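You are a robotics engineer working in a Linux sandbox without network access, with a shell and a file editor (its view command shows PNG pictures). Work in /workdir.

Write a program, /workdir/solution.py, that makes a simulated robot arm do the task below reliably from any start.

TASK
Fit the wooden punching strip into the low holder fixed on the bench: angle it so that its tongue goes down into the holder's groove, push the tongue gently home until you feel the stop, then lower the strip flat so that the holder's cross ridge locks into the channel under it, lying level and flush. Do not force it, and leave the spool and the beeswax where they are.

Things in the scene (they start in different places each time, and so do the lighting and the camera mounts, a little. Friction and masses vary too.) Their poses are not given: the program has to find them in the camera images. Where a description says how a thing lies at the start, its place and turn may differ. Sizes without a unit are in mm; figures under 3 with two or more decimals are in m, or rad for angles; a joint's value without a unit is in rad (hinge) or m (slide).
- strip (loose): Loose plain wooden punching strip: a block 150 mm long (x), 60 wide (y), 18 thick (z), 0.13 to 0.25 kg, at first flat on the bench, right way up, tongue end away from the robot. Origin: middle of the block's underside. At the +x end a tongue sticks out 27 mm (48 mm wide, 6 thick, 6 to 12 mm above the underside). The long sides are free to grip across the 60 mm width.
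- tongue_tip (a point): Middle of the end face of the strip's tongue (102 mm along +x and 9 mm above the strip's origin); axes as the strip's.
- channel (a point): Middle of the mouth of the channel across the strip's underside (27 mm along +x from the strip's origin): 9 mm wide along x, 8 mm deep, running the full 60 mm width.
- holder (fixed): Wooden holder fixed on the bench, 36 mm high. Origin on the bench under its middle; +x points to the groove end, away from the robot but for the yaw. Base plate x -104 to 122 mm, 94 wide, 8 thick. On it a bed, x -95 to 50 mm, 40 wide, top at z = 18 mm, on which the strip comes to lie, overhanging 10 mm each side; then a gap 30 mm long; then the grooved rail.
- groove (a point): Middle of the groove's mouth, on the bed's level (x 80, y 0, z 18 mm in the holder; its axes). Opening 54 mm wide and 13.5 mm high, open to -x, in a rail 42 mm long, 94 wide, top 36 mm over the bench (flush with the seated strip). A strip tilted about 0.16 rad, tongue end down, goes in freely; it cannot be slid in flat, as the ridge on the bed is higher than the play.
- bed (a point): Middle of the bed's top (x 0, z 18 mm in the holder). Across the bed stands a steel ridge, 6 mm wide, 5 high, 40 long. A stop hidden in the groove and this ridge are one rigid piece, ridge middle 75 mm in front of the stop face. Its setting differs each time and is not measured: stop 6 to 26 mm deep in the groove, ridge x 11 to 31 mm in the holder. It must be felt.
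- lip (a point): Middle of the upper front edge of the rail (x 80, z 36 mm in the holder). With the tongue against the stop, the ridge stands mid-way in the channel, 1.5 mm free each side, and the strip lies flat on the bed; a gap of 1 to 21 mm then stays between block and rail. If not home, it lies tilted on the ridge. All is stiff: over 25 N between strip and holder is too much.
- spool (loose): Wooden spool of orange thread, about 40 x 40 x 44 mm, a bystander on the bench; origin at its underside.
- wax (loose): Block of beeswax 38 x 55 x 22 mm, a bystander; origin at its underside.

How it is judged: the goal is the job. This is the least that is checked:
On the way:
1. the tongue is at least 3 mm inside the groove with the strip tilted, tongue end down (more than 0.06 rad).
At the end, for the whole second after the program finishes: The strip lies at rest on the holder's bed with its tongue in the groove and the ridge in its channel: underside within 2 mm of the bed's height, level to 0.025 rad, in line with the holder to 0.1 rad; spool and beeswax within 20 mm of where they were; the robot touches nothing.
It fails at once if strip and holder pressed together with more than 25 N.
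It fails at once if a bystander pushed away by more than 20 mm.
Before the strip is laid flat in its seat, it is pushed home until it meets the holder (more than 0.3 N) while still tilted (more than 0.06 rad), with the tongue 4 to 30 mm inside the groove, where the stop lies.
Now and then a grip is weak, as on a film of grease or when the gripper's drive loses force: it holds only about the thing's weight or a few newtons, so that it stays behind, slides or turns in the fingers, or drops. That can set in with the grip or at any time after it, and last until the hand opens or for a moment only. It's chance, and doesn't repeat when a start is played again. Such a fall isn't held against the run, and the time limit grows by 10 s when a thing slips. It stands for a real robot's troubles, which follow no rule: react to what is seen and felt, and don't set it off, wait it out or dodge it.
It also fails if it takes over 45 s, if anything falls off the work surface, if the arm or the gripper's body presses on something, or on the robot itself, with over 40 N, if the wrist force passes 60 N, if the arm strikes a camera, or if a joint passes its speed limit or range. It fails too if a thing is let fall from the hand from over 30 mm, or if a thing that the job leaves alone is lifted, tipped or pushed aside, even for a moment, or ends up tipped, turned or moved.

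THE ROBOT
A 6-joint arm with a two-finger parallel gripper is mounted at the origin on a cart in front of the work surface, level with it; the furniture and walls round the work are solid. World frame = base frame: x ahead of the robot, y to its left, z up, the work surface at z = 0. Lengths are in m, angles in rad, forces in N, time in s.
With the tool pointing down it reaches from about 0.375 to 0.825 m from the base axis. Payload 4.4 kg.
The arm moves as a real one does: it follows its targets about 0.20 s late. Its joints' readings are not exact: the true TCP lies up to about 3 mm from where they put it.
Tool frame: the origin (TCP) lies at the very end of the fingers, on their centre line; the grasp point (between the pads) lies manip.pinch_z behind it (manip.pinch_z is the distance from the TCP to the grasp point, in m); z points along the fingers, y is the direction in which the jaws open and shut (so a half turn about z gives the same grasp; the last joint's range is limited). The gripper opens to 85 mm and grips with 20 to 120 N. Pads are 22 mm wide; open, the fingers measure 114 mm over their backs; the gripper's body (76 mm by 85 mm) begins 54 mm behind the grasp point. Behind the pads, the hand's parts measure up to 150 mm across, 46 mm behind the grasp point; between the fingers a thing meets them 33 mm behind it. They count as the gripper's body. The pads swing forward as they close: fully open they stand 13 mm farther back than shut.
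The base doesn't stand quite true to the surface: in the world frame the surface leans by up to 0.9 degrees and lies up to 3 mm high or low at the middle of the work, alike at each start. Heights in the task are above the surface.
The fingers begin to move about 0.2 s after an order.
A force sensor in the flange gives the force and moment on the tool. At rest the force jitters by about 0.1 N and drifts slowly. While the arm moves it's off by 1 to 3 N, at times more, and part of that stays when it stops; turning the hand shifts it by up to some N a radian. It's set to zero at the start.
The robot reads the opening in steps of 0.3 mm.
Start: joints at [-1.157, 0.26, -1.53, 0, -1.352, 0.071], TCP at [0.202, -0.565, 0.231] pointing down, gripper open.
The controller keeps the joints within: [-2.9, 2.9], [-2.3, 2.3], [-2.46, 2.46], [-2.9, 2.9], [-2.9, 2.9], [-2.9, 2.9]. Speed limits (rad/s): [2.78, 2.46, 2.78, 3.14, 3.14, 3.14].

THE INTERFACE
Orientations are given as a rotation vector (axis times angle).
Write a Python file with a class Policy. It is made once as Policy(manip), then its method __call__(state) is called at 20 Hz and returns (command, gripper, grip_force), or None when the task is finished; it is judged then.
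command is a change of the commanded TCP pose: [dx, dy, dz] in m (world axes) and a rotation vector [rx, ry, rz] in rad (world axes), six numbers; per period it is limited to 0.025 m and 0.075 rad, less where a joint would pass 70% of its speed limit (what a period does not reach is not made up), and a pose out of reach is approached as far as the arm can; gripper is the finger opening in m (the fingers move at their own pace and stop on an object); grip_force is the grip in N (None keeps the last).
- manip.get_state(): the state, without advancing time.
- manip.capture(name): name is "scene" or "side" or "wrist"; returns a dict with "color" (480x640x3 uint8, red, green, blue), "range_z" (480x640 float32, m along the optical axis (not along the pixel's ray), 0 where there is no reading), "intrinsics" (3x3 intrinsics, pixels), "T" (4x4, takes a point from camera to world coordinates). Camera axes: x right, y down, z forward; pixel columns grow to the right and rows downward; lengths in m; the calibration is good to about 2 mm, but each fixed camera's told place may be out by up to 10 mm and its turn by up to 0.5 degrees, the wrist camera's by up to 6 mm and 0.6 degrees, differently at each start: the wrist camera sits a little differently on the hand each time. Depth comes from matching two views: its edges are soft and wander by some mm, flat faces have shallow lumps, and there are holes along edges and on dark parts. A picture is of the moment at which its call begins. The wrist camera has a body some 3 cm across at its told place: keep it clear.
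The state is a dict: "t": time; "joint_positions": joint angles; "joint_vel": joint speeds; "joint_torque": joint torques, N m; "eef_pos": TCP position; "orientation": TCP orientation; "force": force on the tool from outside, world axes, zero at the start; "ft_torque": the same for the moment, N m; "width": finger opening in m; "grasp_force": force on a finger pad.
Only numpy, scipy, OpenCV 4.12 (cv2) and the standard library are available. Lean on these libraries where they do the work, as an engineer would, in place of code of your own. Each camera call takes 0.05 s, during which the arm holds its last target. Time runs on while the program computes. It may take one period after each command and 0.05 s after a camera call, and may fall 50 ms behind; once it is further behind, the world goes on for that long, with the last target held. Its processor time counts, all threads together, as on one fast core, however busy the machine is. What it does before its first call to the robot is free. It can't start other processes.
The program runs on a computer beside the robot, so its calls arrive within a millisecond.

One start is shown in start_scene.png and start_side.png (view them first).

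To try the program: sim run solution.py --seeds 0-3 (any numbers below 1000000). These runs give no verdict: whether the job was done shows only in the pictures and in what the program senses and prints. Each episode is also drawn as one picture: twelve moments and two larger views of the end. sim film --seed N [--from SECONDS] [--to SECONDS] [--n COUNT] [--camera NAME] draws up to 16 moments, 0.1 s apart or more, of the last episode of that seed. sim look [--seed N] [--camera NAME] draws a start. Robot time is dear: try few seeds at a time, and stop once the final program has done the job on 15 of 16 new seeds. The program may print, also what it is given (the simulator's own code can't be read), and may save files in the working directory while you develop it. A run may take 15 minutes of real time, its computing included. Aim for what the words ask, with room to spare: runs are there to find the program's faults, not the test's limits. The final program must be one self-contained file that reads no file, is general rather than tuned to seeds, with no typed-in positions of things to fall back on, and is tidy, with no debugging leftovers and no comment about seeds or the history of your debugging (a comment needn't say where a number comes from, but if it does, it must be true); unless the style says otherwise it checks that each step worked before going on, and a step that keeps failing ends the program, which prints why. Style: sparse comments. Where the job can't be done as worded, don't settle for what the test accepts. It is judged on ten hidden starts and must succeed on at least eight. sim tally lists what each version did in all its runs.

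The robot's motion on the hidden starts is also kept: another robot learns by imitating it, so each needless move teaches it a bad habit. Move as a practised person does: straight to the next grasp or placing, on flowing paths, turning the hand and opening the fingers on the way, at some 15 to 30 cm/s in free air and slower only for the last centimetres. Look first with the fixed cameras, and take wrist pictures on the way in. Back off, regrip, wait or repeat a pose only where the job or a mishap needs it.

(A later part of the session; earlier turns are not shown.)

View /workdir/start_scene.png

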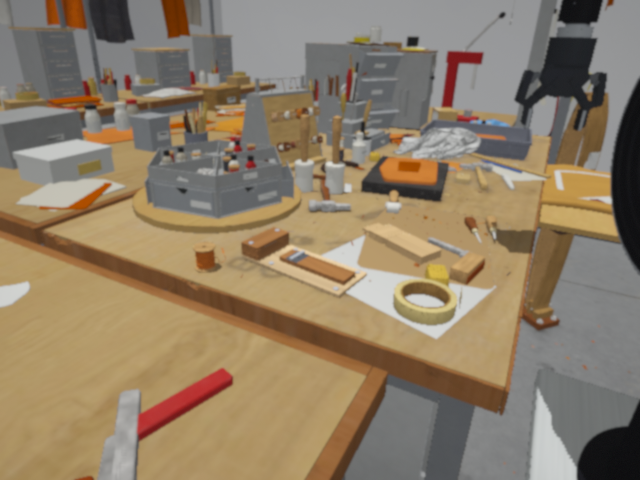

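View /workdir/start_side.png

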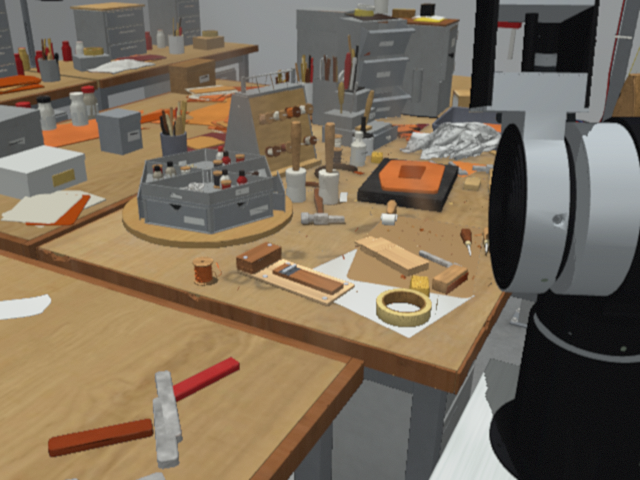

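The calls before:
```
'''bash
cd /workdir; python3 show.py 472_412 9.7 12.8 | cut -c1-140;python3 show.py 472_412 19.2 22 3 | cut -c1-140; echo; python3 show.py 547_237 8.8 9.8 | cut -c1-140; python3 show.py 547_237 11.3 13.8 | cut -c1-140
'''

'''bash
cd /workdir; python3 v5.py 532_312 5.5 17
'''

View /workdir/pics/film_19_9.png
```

```text
 9.70 pick/follow  p[ 463.4 -410.9   46.9] e[ 5.3 -1.2 14.8] F[-0.8 -2.4  1.4] pl[ 9.5 -0.2 27.5 73.4] w 73.0/73.0 g 0 qd[-15 111 -33  -1 10
 9.75 pick/follow  p[ 462.2 -410.6   42.6] e[ 4.1 -0.8 11.7] F[-0.8 -3.4  0.6] pl[ 9.5 -0.2 27.5 73.4] w 73.0/73.0 g 0 qd[-14 106 -45   1  8
 9.80 pick/follow  p[ 460.7 -409.9   38.5] e[ 2.7 -0.2  8.6] F[-1.2 -3.5  0.4] pl[ 9.5 -0.2 27.5 73.4] w 73.0/73.0 g 0 qd[-13  91 -47   0  7
 9.85 pick/follow  p[ 459.3 -409.4   35.1] e[ 1.4  0.4  6.0] F[-1.3 -3.0  0.9] pl[ 9.5 -0.2 27.5 73.4] w 73.0/73.0 g 0 qd[-11  67 -42   0  6
 9.90 pick/follow  p[ 458.4 -409.0   32.5] e[ 0.5  0.7  4.2] F[-1.6 -1.9  0.6] pl[ 9.5 -0.2 27.5 73.4] w 73.0/73.0 g 0 qd[ -8  43 -32   0  5
 9.95 pick/follow  p[ 457.9 -408.9   30.9] e[ 0.1  0.8  3.1] F[-1.4 -2.7  0.3] pl[ 9.5 -0.2 27.5 73.4] w 73.0/73.0 g 0 qd[ -7  22 -22   0  4
10.00 pick/follow  p[ 457.8 -409.0   30.1] e[ 0.1  0.7  2.6] F[-1.5 -2.6  0.6] pl[ 9.5 -0.2 27.5 73.4] w 73.0/73.0 g 0 qd[ -4   8 -13   0  4
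10.05 pick/follow  p[ 458.0 -409.3   29.7] e[ 0.3  0.4  2.3] F[-1.3 -2.6  0.8] pl[ 9.5 -0.2 27.5 73.4] w 73.0/73.0 g 0 qd[-3  0 -7  0 33 -1]
10.10 pick/hold    p[ 458.3 -409.6   29.6] e[ 0.5  0.2  2.2] F[-1.4 -2.3  0.6] pl[ 9.5 -0.2 27.5 73.4] w 59.5/73.0 g 0 qd[-1  0 -4  0 27  0]
10.15 pick/hold    p[ 458.5 -409.8   29.4] e[ 0.7 -0.0  2.0] F[-1.2 -2.4  0.5] pl[ 9.5 -0.2 27.5 73.4] w 59.5/73.0 g 0 qd[-2  1 -4  0 20 -1]
10.20 pick/hold    p[ 458.6 -409.9   29.3] e[ 0.8 -0.2  1.9] F[-1.3 -2.6  0.1] pl[ 9.5 -0.2 27.5 73.4] w 59.5/73.0 g 0 qd[-1  0 -5  0 13  0]
10.25 pick/hold    p[ 458.6 -409.9   29.2] e[ 0.9 -0.2  1.8] F[-1.3 -2.7  0.4] pl[ 9.5 -0.2 27.5 73.4] w 59.5/73.0 g 0 qd[-2  0 -5  1  8  0]
10.30 pick/hold    p[ 458.6 -409.9   29.1] e[ 0.9 -0.2  1.7] F[-1.3 -2.6  0.1] pl[ 9.5 -0.2 27.5 73.4] w 59.5/73.0 g 0 qd[-1  0 -5  0  6 -1]
10.35 pick/hold    p[ 458.6 -409.9   29.0] e[ 0.8 -0.2  1.6] F[-1.4 -2.3  0.5] pl[ 9.5 -0.2 27.5 73.4] w 59.5/67.3 g 0 qd[ 1  0 -3 -1  4  0]
10.40 pick/hold    p[ 458.6 -409.9   28.9] e[ 0.8 -0.2  1.5] F[-1.4 -2.6  0.3] pl[ 9.5 -0.2 27.5 73.4] w 59.5/60.4 g 0 qd[ 0  6 -2  1  3  5]
10.45 back_out/fol p[ 458.5 -409.9   28.7] e[ 0.3  0.1  0.1] F[ 0.4 -2.3  8.8] pl[ 9.3 -0.1 27.3 68.2] w 59.5/59.6 g 12 qd[ 0  7  1  0  1  0
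10.55 back_out/fol p[ 458.4 -409.8   28.5] e[ 0.1  0.2 -0.7] F[ 2.5 -3.7 15.2] pl[ 9.3 -0.0 27.1 68.4] w 59.5/59.6 g 12 qd[ 0  1  0 -1  0  0
10.60 back_out/fol p[ 458.4 -409.8   28.4] e[-0.0  0.3 -1.4] F[ 3.0 -3.7 17.2] pl[ 9.2 -0.0 27.0 68.5] w 59.5/59.6 g 13 qd[ 0  8  2 -1  1 20
10.65 back_out/fol p[ 458.2 -409.7   27.8] e[-0.3  0.5 -2.5] F[ 1.8 -3.5 20.1] pl[ 9.0 -0.1 26.4 69.3] w 59.5/59.6 g 13 qd[ 0 35  9  2 -2 30
10.70 back_out/fol p[ 457.6 -409.6   27.3] e[-1.0  0.5 -3.6] F[11.7 -1.4 18.2] pl[ 8.4 -0.2 25.4 72.7] w 59.5/59.6 g 14 qd[   1   67   68  -
10.75 back_out/fol p[ 456.6 -409.8   27.2] e[-1.6  0.4 -4.1] F[11.6 -0.8 18.1] pl[ 8.4 -0.2 27.6 62.6] w 59.5/59.6 g 14 qd[   7   93  128  -
10.85 back_out/fol p[ 455.4 -410.4   27.6] e[-2.6 -0.2 -4.1] F[  2.9   0.8  10.5] pl[ 7.4 -1.0 26.4 78.7] w 59.5/59.6 g 13 qd[  26  115  145
10.90 back_out/fol p[ 455.2 -410.4   27.5] e[-2.5 -0.2 -4.7] F[ 5.3 -0.4 11.5] pl[ 7.2 -1.0 25.5 86.1] w 59.5/59.6 g 13 qd[  32  117  146  -
10.95 back_out/fol p[ 454.8 -410.3   27.6] e[-2.6 -0.2 -5.1] F[ 3.7 -2.2  8.0] pl[ 6.7 -1.0 24.7 95.3] w 59.5/59.6 g 13 qd[  37  134  176  -
11.00 back_out/fol p[ 454.1 -410.1   27.9] e[-2.8 -0.1 -5.3] F[ 0.9 -2.4  2.5] pl[  6.0  -1.0  23.9 106.6] w 59.5/59.6 g 12 qd[  39  150  20
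11.05 back_out/fol p[ 453.5 -410.0   28.2] e[-1.7 -0.2 -6.3] F[-0.0 -2.4  1.4] pl[ 6.1 -1.4 27.2 75.0] w 59.5/59.6 g 12 qd[  45  160  214  -
11.15 back_out/fol p[ 453.7 -410.3   29.1] e[-0.6 -0.6 -6.0] F[-0.6 -2.5 -0.1] pl[ 6.4 -1.4 26.2 95.5] w 45.0/59.6 g 12 qd[  52  141  202  -
11.20 back_out/fol p[ 454.2 -410.3   29.8] e[ 0.7 -0.7 -6.0] F[ 0.1 -2.9 -2.1] pl[  6.9  -1.3  26.0 104.0] w 45.0/59.6 g 12 qd[  57  131  19
11.25 back_out/fol p[ 453.6 -409.7   31.1] e[ 0.8 -0.3 -5.3] F[-1.1 -2.1 -1.7] pl[  6.1  -0.7  26.0 117.2] w 45.0/59.6 g 12 qd[  64  151  23
11.30 back_out/fol p[ 453.3 -409.6   32.6] e[ 1.3 -0.2 -4.4] F[-1.1 -1.8 -1.8] pl[  5.8  -0.5  26.1 130.5] w 45.0/59.6 g 12 qd[  62  172  26
11.35 back_out/fol p[ 453.5 -409.7   33.7] e[ 2.9 -0.5 -4.7] F[-0.0 -2.7 -1.7] pl[  6.0  -0.7  25.3 148.6] w 45.0/59.6 g 12 qd[  54  181  25
11.45 back_out/fol p[ 453.0 -409.9   34.6] e[ 3.1 -0.7 -4.4] F[-0.7 -2.6 -1.4] pl[  5.3  -0.7  24.0 171.5] w 45.0/59.4 g 27 qd[  38  151  18
11.50 back_out/fol p[ 452.6 -409.8   34.7] e[ 3.4 -0.7 -5.0] F[-0.4 -2.8 -2.3] pl[  4.8  -0.6  23.1 180.4] w 45.0/59.4 g 27 qd[  32  117  13
11.55 back_out/fol p[ 451.6 -409.5   34.9] e[ 3.1 -0.5 -5.4] F[ 0.1 -3.2 -1.8] pl[  3.7  -0.4  22.5 189.4] w 45.0/59.4 g 27 qd[  29   82  10
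11.60 back_out/fol p[ 450.4 -409.1   35.6] e[ 2.6 -0.2 -5.4] F[-0.4 -2.1 -1.7] pl[  2.4  -0.1  22.4 197.8] w 45.0/59.4 g 27 qd[  29   53   8
11.65 back_out/fol p[ 449.5 -408.9   36.8] e[ 3.0 -0.2 -5.6] F[ 0.7 -2.8 -1.4] pl[   1.4    0.2   22.9  203.8] w 45.0/59.4 g 27 qd[  26   35
11.75 back_out/fol p[ 448.7 -409.0   39.9] e[ 2.9 -0.4 -3.2] F[-0.9 -3.3 -2.4] pl[   0.4    0.0   24.9  214.2] w 45.0/59.4 g 27 qd[  22   24
11.80 back_out/fol p[ 448.6 -409.3   41.3] e[ 3.5 -0.8 -2.5] F[-0.5 -3.4 -1.7] pl[  0.3  -0.2  26.0 218.0] w 45.0/59.4 g 27 qd[  18   28   7
11.85 back_out/fol p[ 448.1 -409.3   42.6] e[ 3.6 -0.9 -1.8] F[ 0.1 -3.2 -1.1] pl[ -0.2  -0.3  26.8 223.3] w 45.0/59.4 g 27 qd[  20   42   8
11.90 back_out/fol p[ 447.5 -409.3   43.8] e[ 3.6 -1.0 -1.4] F[ 0.2 -3.5 -1.6] pl[ -1.0  -0.5  27.3 229.4] w 45.0/59.4 g 27 qd[  20   57   9
11.95 back_out/fol p[ 446.9 -409.3   44.6] e[ 4.4 -1.1 -2.0] F[ 0.1 -2.9 -2.0] pl[ -1.7  -0.7  27.3 236.3] w 45.0/59.4 g 27 qd[  20   69   9
12.05 back_out/fol p[ 445.6 -409.1   45.2] e[ 3.7 -1.0 -2.2] F[ 0.5 -2.6 -1.4] pl[ -3.2  -0.6  26.6 249.1] w 45.0/59.4 g 27 qd[  17   76   8
12.10 back_out/fol p[ 445.0 -408.9   45.1] e[ 3.7 -0.9 -2.9] F[ 1.0 -2.7 -1.6] pl[ -3.9  -0.5  26.0 254.8] w 45.0/59.4 g 27 qd[  17   70   7
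12.15 back_out/fol p[ 443.9 -408.6   45.3] e[ 3.2 -0.6 -3.4] F[ 0.5 -3.0 -0.8] pl[ -5.1  -0.3  25.6 261.6] w 45.0/59.4 g 27 qd[  19   63   7
12.20 fit_in       ref  -9.0 291 F[ 0.6  0.0  0.3]   pl[ -6.3  -0.2  25.4 268.5] w 45.0/59.4 g 27 qd[  21   57   75  -52 -140   25]
12.25 fit_in       ref  -8.4 289 F[ 0.5  0.2 -0.0]   pl[ -7.2  -0.1  25.5 274.8] w 45.0/59.4 g 27 qd[  22   53   79  -49 -134   23]
12.30 fit_in       ref  -7.8 286 F[-0.7  0.4 -0.1]   pl[ -7.7  -0.1  25.7 280.0] w 45.0/59.4 g 27 qd[  19   46   75  -38 -101   16]
12.35 fit_in       ref  -7.2 284 F[-0.2  0.1 -0.1]   pl[ -7.7  -0.8  26.6 280.0] w 45.0/59.4 g 27 qd[ 15  34  56 -21 -49  10]
12.45 fit_in       ref  -6.0 279 F[ 0.2 -0.5 -0.4]   pl[ -7.1  -0.9  26.7 280.9] w 45.0/59.4 g 27 qd[ 2  2  2  0  0  2]
12.50 fit_in       ref  -5.4 277 F[-0.1 -0.2 -0.2]   pl[ -7.1  -0.9  26.7 280.9] w 45.0/59.4 g 27 qd[ 0  1  0  0  0  1]
12.55 fit_in       ref  -4.8 274 F[-0.0 -0.2 -0.3]   pl[ -7.1  -0.9  26.7 280.9] w 45.0/59.4 g 27 qd[ 0  0  0  1  1  0]
12.60 fit_in       ref  -4.2 272 F[ 0.0  0.1 -0.2]   pl[ -7.1  -0.9  26.7 280.9] w 45.0/59.4 g 27 qd[ 0  0  0  0 -1  1]
12.65 fit_in       ref  -3.6 269 F[ 0.0 -0.0  0.0]   pl[ -7.1  -0.9  26.7 280.9] w 45.0/59.4 g 27 qd[ 1 -1  1 -1 -1  0]
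12.70 fit_in       ref  -3.0 267 F[-0.1  0.1  0.0]   pl[ -7.1  -0.9  26.7 280.9] w 45.0/59.4 g 27 qd[ 0  0  0  0  0  0]
12.75 fit_in       ref  -2.4 265 F[-0.5  0.4  0.1]   pl[ -6.7  -1.0  26.7 280.0] w 45.0/59.4 g 27 qd[  0   0   1   0  61   0]
19.35 fit_in       ref  25.6   5 F[-1.5  0.3  0.3] * pl[25.7 -0.3 27.6 13.1] w 45.0/59.4 g 27 qd[-12 -29 -41  27  67 -27]
19.50 let_go/hold  p[ 473.2 -411.7   21.1] e[-0.0 -0.3  1.0] F[-1.5 -3.0 -1.7] pl[ 9.4 -0.6 28.1 71.5] w 73.0/59.4 g 27 qd[-11 -25 -43  22  
19.65 let_go/hold  p[ 473.2 -411.7   20.8] e[-0.1 -0.2  0.7] F[-1.2 -2.6 -1.5] pl[ 9.4 -0.6 28.1 71.5] w 73.0/59.4 g 27 qd[ -5 -17 -22  10  
19.80 let_go/move/ p[ 473.4 -411.8   21.0] e[ 0.2 -0.4 -0.6] F[-0.7 -2.5  1.4] pl[ 9.4 -0.6 28.1 71.5] w 73.0/72.0 g 0 qd[-1 -1 -1  4  8 -3]
19.95 let_go/move/ p[ 473.6 -411.8   21.0] e[  0.3  -0.4 -14.1] F[-1.2 -3.1  0.4] pl[ 9.4 -0.6 28.1 71.5] w 73.0/73.0 g 0 qd[ 0 -7  1  1 -1 
20.10 let_go/move/ p[ 473.6 -411.8   25.3] e[  0.4  -0.3 -34.0] F[-1.9 -3.4 -0.6] pl[ 9.4 -0.6 28.1 71.5] w 73.0/73.0 g 0 qd[  -1  -99    0 
20.25 let_go/move/ p[ 469.8 -409.1   41.6] e[ -3.4   2.3 -34.6] F[-1.4 -2.3 -0.6] pl[ 9.4 -0.6 28.1 71.5] w 73.0/73.0 g 0 qd[   0 -221    6 
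20.40 let_go/move/ p[ 472.1 -410.8   66.8] e[ -1.1   0.7 -15.3] F[-0.7 -2.4  0.2] pl[ 9.4 -0.6 28.1 71.5] w 73.0/73.0 g 0 qd[   0 -189   98 
20.60 find_strip/m p[ 475.6 -413.3   84.7] e[ 2.7 -1.8 -6.1] F[-1.2 -2.7  0.5] pl[ 9.7 -0.1 27.6 71.9] w 73.0/73.0 g 0 qd[  1  -2  13   5 -5
20.75 find_strip/m p[ 474.0 -412.0   85.3] e[  2.0  -0.5 -27.0] F[-1.3 -3.3 -1.1] pl[ 9.7 -0.1 27.6 71.9] w 73.0/73.0 g 0 qd[-25 -43   0  41
20.90 find_strip/m p[ 474.3 -412.9   97.9] e[  3.2  -1.4 -33.2] F[-1.2 -3.0 -1.1] pl[ 9.7 -0.1 27.6 71.9] w 73.0/73.0 g 0 qd[ -55 -278  -70 
21.05 find_strip/m p[ 473.1 -413.2  122.5] e[  2.4  -1.7 -17.5] F[-2.3 -2.7  1.1] pl[ 9.7 -0.1 27.6 71.9] w 73.0/73.0 g 0 qd[ -53 -351  -95 
21.20 find_strip/h p[ 473.1 -413.9  142.4] e[ 2.3 -2.3  2.4] F[-1.3 -3.1  1.9] pl[ 9.7 -0.1 27.6 71.9] w 73.0/73.0 g 0 qd[ -25 -145  -23   4

 8.80 fit_in       ref   5.8 110 F[ 0.4  0.4  0.6] * pl[  5.8  -0.3  26.3 126.4] w 45.0/59.4 g 27 qd[ -6 -63 -97  12 144 -12]
 8.85 fit_in       ref   5.8 106 F[-0.3  0.3  0.3] * pl[  6.2  -0.3  26.3 121.1] w 45.0/59.4 g 27 qd[  -7  -62 -103   11  135  -11]
 8.90 fit_in       ref   5.9 102 F[ 0.1  0.6  0.6] * pl[  6.2  -0.3  26.2 116.7] w 45.0/59.4 g 27 qd[  -6  -63 -107    9  126  -10]
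 8.95 fit_in       ref   5.9  99 F[ 0.1  0.4  0.7] * pl[  6.0  -0.3  26.0 112.8] w 45.0/59.4 g 27 qd[  -6  -62 -103    9  118  -10]
 9.00 fit_in       ref   6.0  95 F[ 0.2  0.1 -0.0] * pl[  5.8  -0.2  25.9 109.0] w 45.0/59.4 g 27 qd[ -6 -61 -97  10 113 -10]
 9.10 fit_in       ref   6.1  88 F[ 0.1  0.2  1.1] * pl[  5.7  -0.2  26.0 101.6] w 45.0/59.4 g 27 qd[ -4 -53 -76   8  88  -6]
 9.15 fit_in       ref   6.2  85 F[-0.3  0.5  1.1] * pl[ 5.8 -0.3 26.3 98.3] w 45.0/59.4 g 27 qd[ -3 -46 -65   8  91  -8]
 9.20 fit_in       ref   6.2  81 F[-0.5  0.5  1.1] * pl[ 6.2 -0.3 26.5 94.3] w 45.0/59.4 g 27 qd[ -5 -45 -68   9 108  -9]
 9.25 fit_in       ref   6.3  78 F[ 0.0  0.1  1.4] * pl[ 6.5 -0.3 26.6 90.1] w 45.0/59.4 g 27 qd[ -5 -48 -77   8 104  -8]
 9.30 fit_in       ref   6.3  74 F[-0.5  0.2  3.5] * pl[ 6.6 -0.3 26.6 86.5] w 45.0/59.4 g 27 qd[ -5 -51 -82   7 100  -8]
 9.35 fit_in       ref   6.4  71 F[-1.5  0.3  6.3] * pl[ 6.5 -0.3 26.7 83.0] w 45.0/59.4 g 28 qd[ -5 -53 -82   8  98  -9]
 9.40 let_go/hold  p[ 534.7 -233.3   25.8] e[-0.0  0.0 -0.2] F[ 2.8 -1.1  5.5] pl[   8.5 -113.0    9.6    0.3] w 73.0/59.4 g 28 qd[ -4 -54 -
 9.45 let_go/hold  p[ 534.6 -233.3   25.8] e[-0.1  0.0 -0.3] F[ 5.7 -2.1  4.1] pl[   8.5 -113.0    9.6    0.3] w 73.0/59.4 g 28 qd[ -3 -42 -
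 9.50 let_go/hold  p[ 534.4 -233.3   26.2] e[-0.3  0.1  0.1] F[ 3.5 -1.4  0.4] pl[   8.5 -113.0    9.6    0.3] w 73.0/59.4 g 27 qd[ -1 -13  
 9.55 let_go/hold  p[ 534.4 -233.3   26.2] e[-0.3  0.0  0.1] F[ 4.0 -1.7 -0.5] pl[   8.5 -113.0    9.6    0.3] w 73.0/59.4 g 27 qd[ 1 -1  2 
 9.60 let_go/hold  p[ 534.4 -233.3   26.2] e[-0.3  0.0  0.2] F[ 3.9 -1.7 -0.7] pl[   8.5 -113.0    9.6    0.3] w 73.0/59.4 g 27 qd[ 1 -1  1 
 9.65 let_go/hold  p[ 534.4 -233.3   26.2] e[-0.3  0.0  0.2] F[ 3.8 -1.8  0.5] pl[   8.5 -113.0    9.6    0.3] w 73.0/65.3 g 0 qd[-1  0  1 -
 9.70 let_go/move/ p[ 534.1 -233.2   26.3] e[-0.7  0.2 -1.3] F[ 3.8 -1.9  0.7] pl[   8.5 -113.0    9.6    0.3] w 73.0/72.0 g 0 qd[ -1   1   
 9.75 let_go/move/ p[ 533.5 -233.0   26.6] e[-1.2  0.3 -4.0] F[ 3.7 -1.6  0.2] pl[   8.5 -113.0    9.6    0.3] w 73.0/73.0 g 0 qd[  0   0  2
 9.80 let_go/move/ p[ 533.9 -233.1   27.1] e[-0.9  0.2 -8.0] F[ 4.0 -2.1  0.1] pl[   8.5 -113.0    9.6    0.3] w 73.0/73.0 g 0 qd[  1   3  3
11.30 pick/follow  p[ 535.6 -234.3   31.8] e[ 0.8 -0.8  6.2] F[ 3.2 -1.5  0.4] pl[ 5.2 -0.3 28.2 60.4] w 73.0/73.0 g 0 qd[  0  10 -17  -2  5
11.35 pick/follow  p[ 535.7 -234.4   31.0] e[ 0.9 -0.9  5.9] F[ 3.2 -1.7  0.1] pl[ 5.2 -0.3 28.2 60.4] w 73.0/73.0 g 0 qd[  0  17 -15  -3  4
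11.40 pick/follow  p[ 535.6 -234.4   30.1] e[ 0.9 -0.9  5.2] F[ 3.6 -1.1  0.3] pl[ 5.2 -0.3 28.2 60.4] w 73.0/73.0 g 0 qd[ -1  26 -12  -3  3
11.45 pick/hold    p[ 535.4 -234.4   29.0] e[ 0.7 -0.9  4.1] F[ 4.1 -0.9  0.3] pl[ 5.2 -0.3 28.2 60.4] w 59.5/73.0 g 0 qd[ 0 30 -9 -2 30  1]
11.50 pick/hold    p[ 535.2 -234.3   27.9] e[ 0.5 -0.8  3.0] F[ 4.5 -1.6 -0.0] pl[ 5.2 -0.3 28.2 60.4] w 59.5/73.0 g 0 qd[ 0 31 -8 -1 24  0]
11.55 pick/hold    p[ 534.9 -234.2   26.8] e[ 0.2 -0.8  2.0] F[ 3.9 -1.4  0.1] pl[ 5.2 -0.3 28.2 60.4] w 59.5/73.0 g 0 qd[-1 29 -6 -1 19  0]
11.60 pick/hold    p[ 534.6 -234.2   26.0] e[-0.1 -0.7  1.1] F[ 3.7 -1.6 -0.1] pl[ 5.2 -0.3 28.2 60.4] w 59.5/73.0 g 0 qd[ 0 21 -4  0 12  0]
11.65 pick/hold    p[ 534.4 -234.1   25.4] e[-0.3 -0.6  0.6] F[ 4.1 -1.8 -0.1] pl[ 5.2 -0.3 28.2 60.4] w 59.5/73.0 g 0 qd[ 0 13 -2 -1  9  0]
11.70 pick/hold    p[ 534.4 -234.1   25.2] e[-0.3 -0.6  0.3] F[ 3.8 -1.3 -0.3] pl[ 5.2 -0.3 28.2 60.4] w 59.5/67.3 g 0 qd[ 0  5  0 -1  4  1]
11.75 pick/hold    p[ 534.4 -234.1   25.1] e[-0.3 -0.6  0.3] F[ 4.2 -2.3  0.2] pl[ 5.2 -0.3 28.2 60.4] w 59.5/60.4 g 0 qd[ 1  0  0 -6  2  0]
11.80 back_out/fol p[ 534.4 -234.1   25.2] e[-0.2 -0.5 -0.3] F[ 3.9 -1.1  4.1] pl[ 5.1 -0.2 28.1 57.2] w 59.5/59.6 g 12 qd[ 0  0  1  0 -1  0
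11.90 back_out/fol p[ 534.4 -234.1   25.1] e[-0.1 -0.5 -0.7] F[ 4.0 -1.3  3.6] pl[ 5.1 -0.1 28.1 57.3] w 59.5/59.6 g 12 qd[ 0  0  0  0  0  0
11.95 back_out/fol p[ 534.4 -234.1   25.1] e[-0.1 -0.5 -1.2] F[ 3.9 -0.8  4.7] pl[ 5.1 -0.2 28.1 57.3] w 59.5/59.6 g 12 qd[  1   4   1   0  
12.00 back_out/fol p[ 534.3 -234.2   24.8] e[-0.2 -0.5 -2.0] F[  7.5   1.7  18.3] pl[ 5.1 -0.3 27.7 57.9] w 59.5/59.6 g 14 qd[ 14  28  12 -3
12.05 back_out/fol p[ 534.1 -234.1   24.6] e[-0.4 -0.4 -2.7] F[17.0 -2.4 21.1] pl[ 4.9 -0.2 27.2 61.0] w 59.5/59.6 g 14 qd[  20   60   76  -
12.10 back_out/fol p[ 533.6 -233.9   24.9] e[-0.8 -0.3 -3.3] F[10.0 -3.5 10.1] pl[ 4.6 -0.2 28.2 55.5] w 59.5/59.6 g 13 qd[  16   93  134  -
12.20 back_out/fol p[ 532.5 -233.4   25.1] e[-1.9  0.2 -3.7] F[ 3.5 -0.9  7.2] pl[ 3.4 -0.0 26.7 72.6] w 59.5/59.6 g 13 qd[  10  124  151  -
12.25 back_out/fol p[ 532.3 -233.4   24.9] e[-2.1  0.2 -4.4] F[ 7.2 -0.3 11.2] pl[ 3.3 -0.1 25.7 79.9] w 59.5/59.6 g 13 qd[  11  125  157  -
12.30 back_out/fol p[ 532.0 -233.4   24.9] e[-2.3  0.3 -4.9] F[ 7.4 -2.2  5.9] pl[ 3.0 -0.1 25.0 88.3] w 59.5/59.6 g 13 qd[  14  137  188  -
12.35 back_out/fol p[ 531.5 -233.2   25.3] e[-2.7  0.4 -5.1] F[ 5.6 -1.8  3.0] pl[ 2.5 -0.1 24.3 98.7] w 59.5/59.6 g 12 qd[  14  147  211  -
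12.40 back_out/fol p[ 531.2 -233.1   25.8] e[-2.2  0.3 -5.8] F[ 5.1 -2.4  1.7] pl[ 2.6 -0.2 27.1 75.1] w 45.0/59.6 g 12 qd[  13  158  231  -
12.50 back_out/fol p[ 532.0 -233.3   27.2] e[-0.8  0.0 -5.0] F[ 3.5 -2.0 -1.5] pl[ 3.4 -0.3 26.6 93.3] w 45.0/59.6 g 12 qd[  13  149  225  -
12.55 back_out/fol p[ 532.6 -233.4   27.9] e[ 0.4 -0.3 -5.0] F[ 4.7 -2.0 -2.4] pl[  4.1  -0.3  26.6 101.0] w 45.0/59.6 g 12 qd[  12  144  22
12.60 back_out/fol p[ 531.9 -233.2   29.1] e[ 0.3 -0.2 -4.4] F[ 3.5 -1.0 -2.1] pl[  3.3  -0.2  26.5 113.2] w 45.0/59.6 g 12 qd[  13  166  26
12.65 back_out/fol p[ 531.8 -233.2   30.4] e[ 0.7 -0.3 -3.8] F[ 4.4 -1.2 -1.6] pl[  3.1  -0.2  26.6 125.5] w 45.0/59.6 g 12 qd[  13  187  28
12.70 back_out/fol p[ 532.2 -233.4   31.3] e[ 2.3 -0.7 -4.2] F[ 3.9 -1.5 -1.5] pl[  3.6  -0.2  25.8 141.8] w 45.0/59.4 g 27 qd[  12  195  28
12.80 back_out/fol p[ 532.0 -233.4   32.0] e[ 2.7 -0.9 -4.2] F[ 4.1 -2.0 -2.2] pl[  3.4  -0.3  24.3 163.3] w 45.0/59.4 g 27 qd[   7  161  20
12.85 back_out/fol p[ 531.6 -233.3   32.0] e[ 2.9 -0.9 -4.9] F[ 4.1 -1.8 -2.1] pl[  2.9  -0.3  23.4 172.1] w 45.0/59.4 g 27 qd[   7  125  15
12.90 back_out/fol p[ 530.5 -233.1   32.2] e[ 2.3 -0.8 -5.3] F[ 4.2 -1.9 -1.8] pl[  1.7  -0.3  22.8 181.3] w 45.0/59.4 g 27 qd[   9   94  12
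12.95 back_out/fol p[ 529.4 -232.8   33.0] e[ 1.7 -0.6 -5.2] F[ 3.9 -2.0 -2.2] pl[  0.4  -0.2  22.7 189.7] w 45.0/59.4 g 27 qd[  12   69  11
13.00 back_out/fol p[ 528.6 -232.6   34.2] e[ 1.9 -0.6 -5.4] F[ 4.5 -1.4 -1.9] pl[ -0.7  -0.2  23.1 199.1] w 45.0/59.4 g 27 qd[  12   53  11
13.10 back_out/fol p[ 528.4 -232.5   37.3] e[ 2.1 -0.7 -3.0] F[ 4.1 -1.3 -2.2] pl[ -1.2  -0.2  25.1 209.4] w 45.0/59.4 g 27 qd[   9   44  11
13.15 back_out/fol p[ 528.5 -232.6   38.6] e[ 2.8 -0.8 -2.4] F[ 4.4 -1.9 -2.4] pl[ -1.0  -0.2  26.0 213.1] w 45.0/59.4 g 27 qd[   5   46  10
13.20 back_out/fol p[ 528.2 -232.5   39.8] e[ 2.9 -0.8 -1.9] F[ 4.6 -1.2 -2.1] pl[ -1.5  -0.2  26.7 218.4] w 45.0/59.4 g 27 qd[   1   57  11
13.25 back_out/fol p[ 527.7 -232.4   40.8] e[ 2.8 -0.8 -1.6] F[ 4.2 -1.3 -2.0] pl[ -2.1  -0.2  27.1 224.5] w 45.0/59.4 g 27 qd[   1   71  11
13.30 back_out/fol p[ 527.2 -232.3   41.5] e[ 3.4 -1.0 -2.3] F[ 4.2 -1.3 -1.6] pl[ -2.5  -0.3  27.2 230.1] w 45.0/59.4 g 27 qd[   0   82  12
13.40 back_out/fol p[ 526.3 -232.2   42.2] e[ 2.9 -1.0 -2.3] F[ 4.0 -1.6 -2.0] pl[ -3.7  -0.4  26.7 242.6] w 45.0/59.4 g 27 qd[   0   88  11
13.45 back_out/fol p[ 525.8 -232.1   42.3] e[ 2.9 -1.0 -2.9] F[ 4.9 -1.7 -2.0] pl[ -4.3  -0.5  26.2 248.3] w 45.0/59.4 g 27 qd[   0   81  10
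13.50 back_out/fol p[ 524.8 -231.8   42.6] e[ 2.4 -0.8 -3.3] F[ 3.8 -1.8 -2.6] pl[ -5.4  -0.4  25.8 255.5] w 45.0/59.4 g 27 qd[   0   80  10
13.55 back_out/fol p[ 523.9 -231.5   43.2] e[ 1.8 -0.6 -3.2] F[ 4.4 -1.9 -2.3] pl[ -6.5  -0.3  25.7 262.8] w 45.0/59.4 g 27 qd[   0   80  11
13.60 fit_in       ref  -9.0 291 F[-0.1  0.0 -0.1]   pl[ -7.1  -0.3  25.8 269.2] w 45.0/59.4 g 27 qd[   1   80  128   -1 -170   -1]
13.65 fit_in       ref  -8.4 289 F[-0.0  0.1 -0.3]   pl[ -7.5  -0.3  26.0 275.0] w 45.0/59.4 g 27 qd[  -1   79  126    0 -157    0]
13.70 fit_in       ref  -7.8 286 F[-0.2  0.3 -0.0]   pl[ -7.7  -0.7  26.8 281.9] w 45.0/59.4 g 27 qd[   0   69  108    0 -112    0]
13.80 fit_in       ref  -6.7 282 F[ 0.4 -0.0  0.0]   pl[ -7.1  -0.8  26.6 285.8] w 45.0/59.4 g 27 qd[  0  29  32   0 -25   0]
```

```text
5.50 185 62 [0.4 0.3] [ 530.9 -313.5    1.6   -6.6    3.5  107.7] | 5.50 171 31 [0.5 0.7] [ 492.2 -244.9   74.2  -22.4  252.   123.1] | 
5.75 161 34 [0.9 0.3] [ 529.3 -313.9    1.3   -5.3    7.2  108.8] | 5.75 170 27 [0.5 1. ] [ 496.8 -290.8   75.8  -20.2  309.2  107.7] | 
6.00 136 24 [12.   0.3] [ 530.1 -314.3    1.3   -4.8    7.1   98.9] | 6.00 170 30 [0.5 0.7] [ 495.4 -312.1   68.   -22.   306.1  101.8] | 
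6.25 162 27 [0.8 0.3] [ 532.6 -314.     1.1   -4.8    5.8   96. ] | 6.25 0 0 [12. 12.] [ 492.6 -164.6    1.4   -6.     3.5  171.4] | 
7.15 177 34 [0.8 0.3] [ 532.5 -314.3    1.2   -3.3    7.2   98. ] | 7.15 233 73 [0.3 0.2] [ 499.6 -314.3   21.9   -5.8  -39.9   94.7] | 
7.45 186 44 [0.8 0.3] [ 531.9 -314.9    1.4   -3.9    6.6  102.5] | 7.45 230 71 [0.3 0.3] [ 499.2 -314.4   22.    -0.9  -40.5   96. ] | 
7.75 185 43 [0.8 0.3] [ 532.4 -315.     1.6   -5.7    6.7  103.7] | 7.75 231 81 [0.3 0.2] [ 499.1 -314.6   22.2   -4.3  -39.1   95.2] | 
8.95 130 24 [12.   0.3] [ 532.  -314.8    1.4   -6.4    9.2  109.4] | 8.95 169 38 [0.5 0.5] [ 498.4 -315.5   21.9   -2.2  -42.4   98.8] | 
9.20 127 21 [12.   0.4] [ 532.  -314.3    1.4   -4.7    7.7   96.1] | 9.20 168 37 [0.5 0.5] [ 497.5 -314.9   22.    -6.   -38.7   93.1] | 
9.45 143 23 [12.   0.3] [ 532.  -314.5    1.4   -6.2    8.2   96.9] | 9.45 172 32 [0.5 0.6] [ 487.3 -312.2   44.     0.3   67.2   87.6] | 
9.70 142 23 [12.   0.3] [ 532.  -314.5    1.3   -5.2    8.7   94. ] | 9.70 172 31 [0.5 0.7] [ 495.2 -316.7   62.3  -12.6  232.5   97.1] | 
9.95 143 22 [12.   0.3] [ 532.  -314.1    0.9   -3.8    7.5   95.4] | 9.95 179 31 [0.5 0.6] [ 497.9 -316.    48.2   -7.8  313.5  100.9] | 
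10.20 146 25 [12.   0.3] [ 532.  -314.3    1.1   -4.9    5.4   98.9] | 10.20 176 37 [0.5 0.5] [ 500.7 -317.4   53.   -14.4  305.2   98.4] | 
10.60 134 26 [12.   0.4] [ 532.  -314.2    1.    -5.     7.5   92.3] | 10.60 175 33 [0.5 0.6] [ 505.7 -318.    50.1  -23.8  287.6   97.9] | 
11.00 141 24 [12.   0.4] [ 532.  -314.     1.    -4.8    6.6   89.8] | 11.00 177 31 [0.5 0.8] [ 509.7 -316.4   45.8  -20.2  273.    97.8] | 
11.40 135 23 [12.   0.4] [ 532.  -314.1    0.8   -4.     7.8   97.4] | 11.40 178 33 [0.5 0.6] [ 512.9 -315.1   41.5  -13.8  257.   101.3] | 
11.80 127 24 [12.   0.5] [ 532.  -313.9    0.8   -3.9    7.7   92. ] | 11.80 167 33 [0.5 0.6] [ 515.2 -315.9   40.1  -15.1  245.9  101. ] | 
12.20 127 33 [0.5 0.5] [ 529.2 -314.4    0.8   -4.7    7.8   92.2] | 12.20 164 34 [0.5 0.6] [ 517.9 -316.    39.9  -13.2  235.   101.6] | 
12.60 135 33 [0.5 0.5] [ 529.2 -314.4    0.8   -5.2    7.5   95.4] | 12.60 169 35 [0.5 0.5] [ 520.1 -315.6   38.8  -13.6  227.6   99. ] | 
13.00 126 34 [0.5 0.5] [ 529.2 -314.7    1.    -4.6    9.4   96.1] | 13.00 160 34 [0.5 0.5] [ 522.2 -315.5   37.5  -11.7  215.8  100.8] | 
13.40 122 39 [0.4 0.5] [ 529.3 -314.8    0.8   -5.     8.5   99.2] | 13.40 161 33 [0.5 0.6] [ 522.  -315.1   35.4  -13.4  206.4   93.3] | 
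13.80 121 35 [0.5 0.5] [ 529.2 -314.8    0.9   -4.1    8.7   99.7] | 13.80 160 31 [0.5 0.9] [ 521.8 -315.2   32.7  -14.7  165.4   92.4] | 
14.20 122 38 [0.5 0.5] [ 529.2 -315.1    1.    -4.1    9.2  101.6] | 14.20 160 32 [0.5 0.6] [ 521.6 -315.5   29.3  -10.4  126.    97.2] | 
14.60 119 41 [0.5 0.5] [ 529.4 -315.4    1.    -4.7    7.4  105.1] | 14.60 161 34 [0.5 0.5] [ 521.8 -315.4   26.7  -10.4   94.8   97.3] | 
15.00 117 42 [0.5 0.4] [ 529.5 -315.3    1.1   -4.     6.7  106.2] | 15.00 159 33 [0.5 0.6] [ 521.8 -315.4   24.7   -7.1   74.6   98.6] | 
15.40 125 41 [0.5 0.4] [ 529.5 -315.6    1.3   -4.     9.9  110.5] | 15.40 160 34 [0.5 0.5] [ 521.9 -315.6   22.5   -6.4   44.7  102.7] | 
15.80 123 41 [0.5 0.4] [ 529.5 -315.5    1.2   -4.7    8.9  107.9] | 15.80 161 34 [0.5 0.5] [ 522.2 -315.6   20.6   -0.9   18.4  100.5] | 
16.80 221 66 [0.4 0.2] [ 529.9 -315.6    1.5   -6.1    5.5  107.3] | 16.80 216 62 [0.4 0.2] [ 522.9 -315.6   19.3   -1.9    6.2   98.1] |
```

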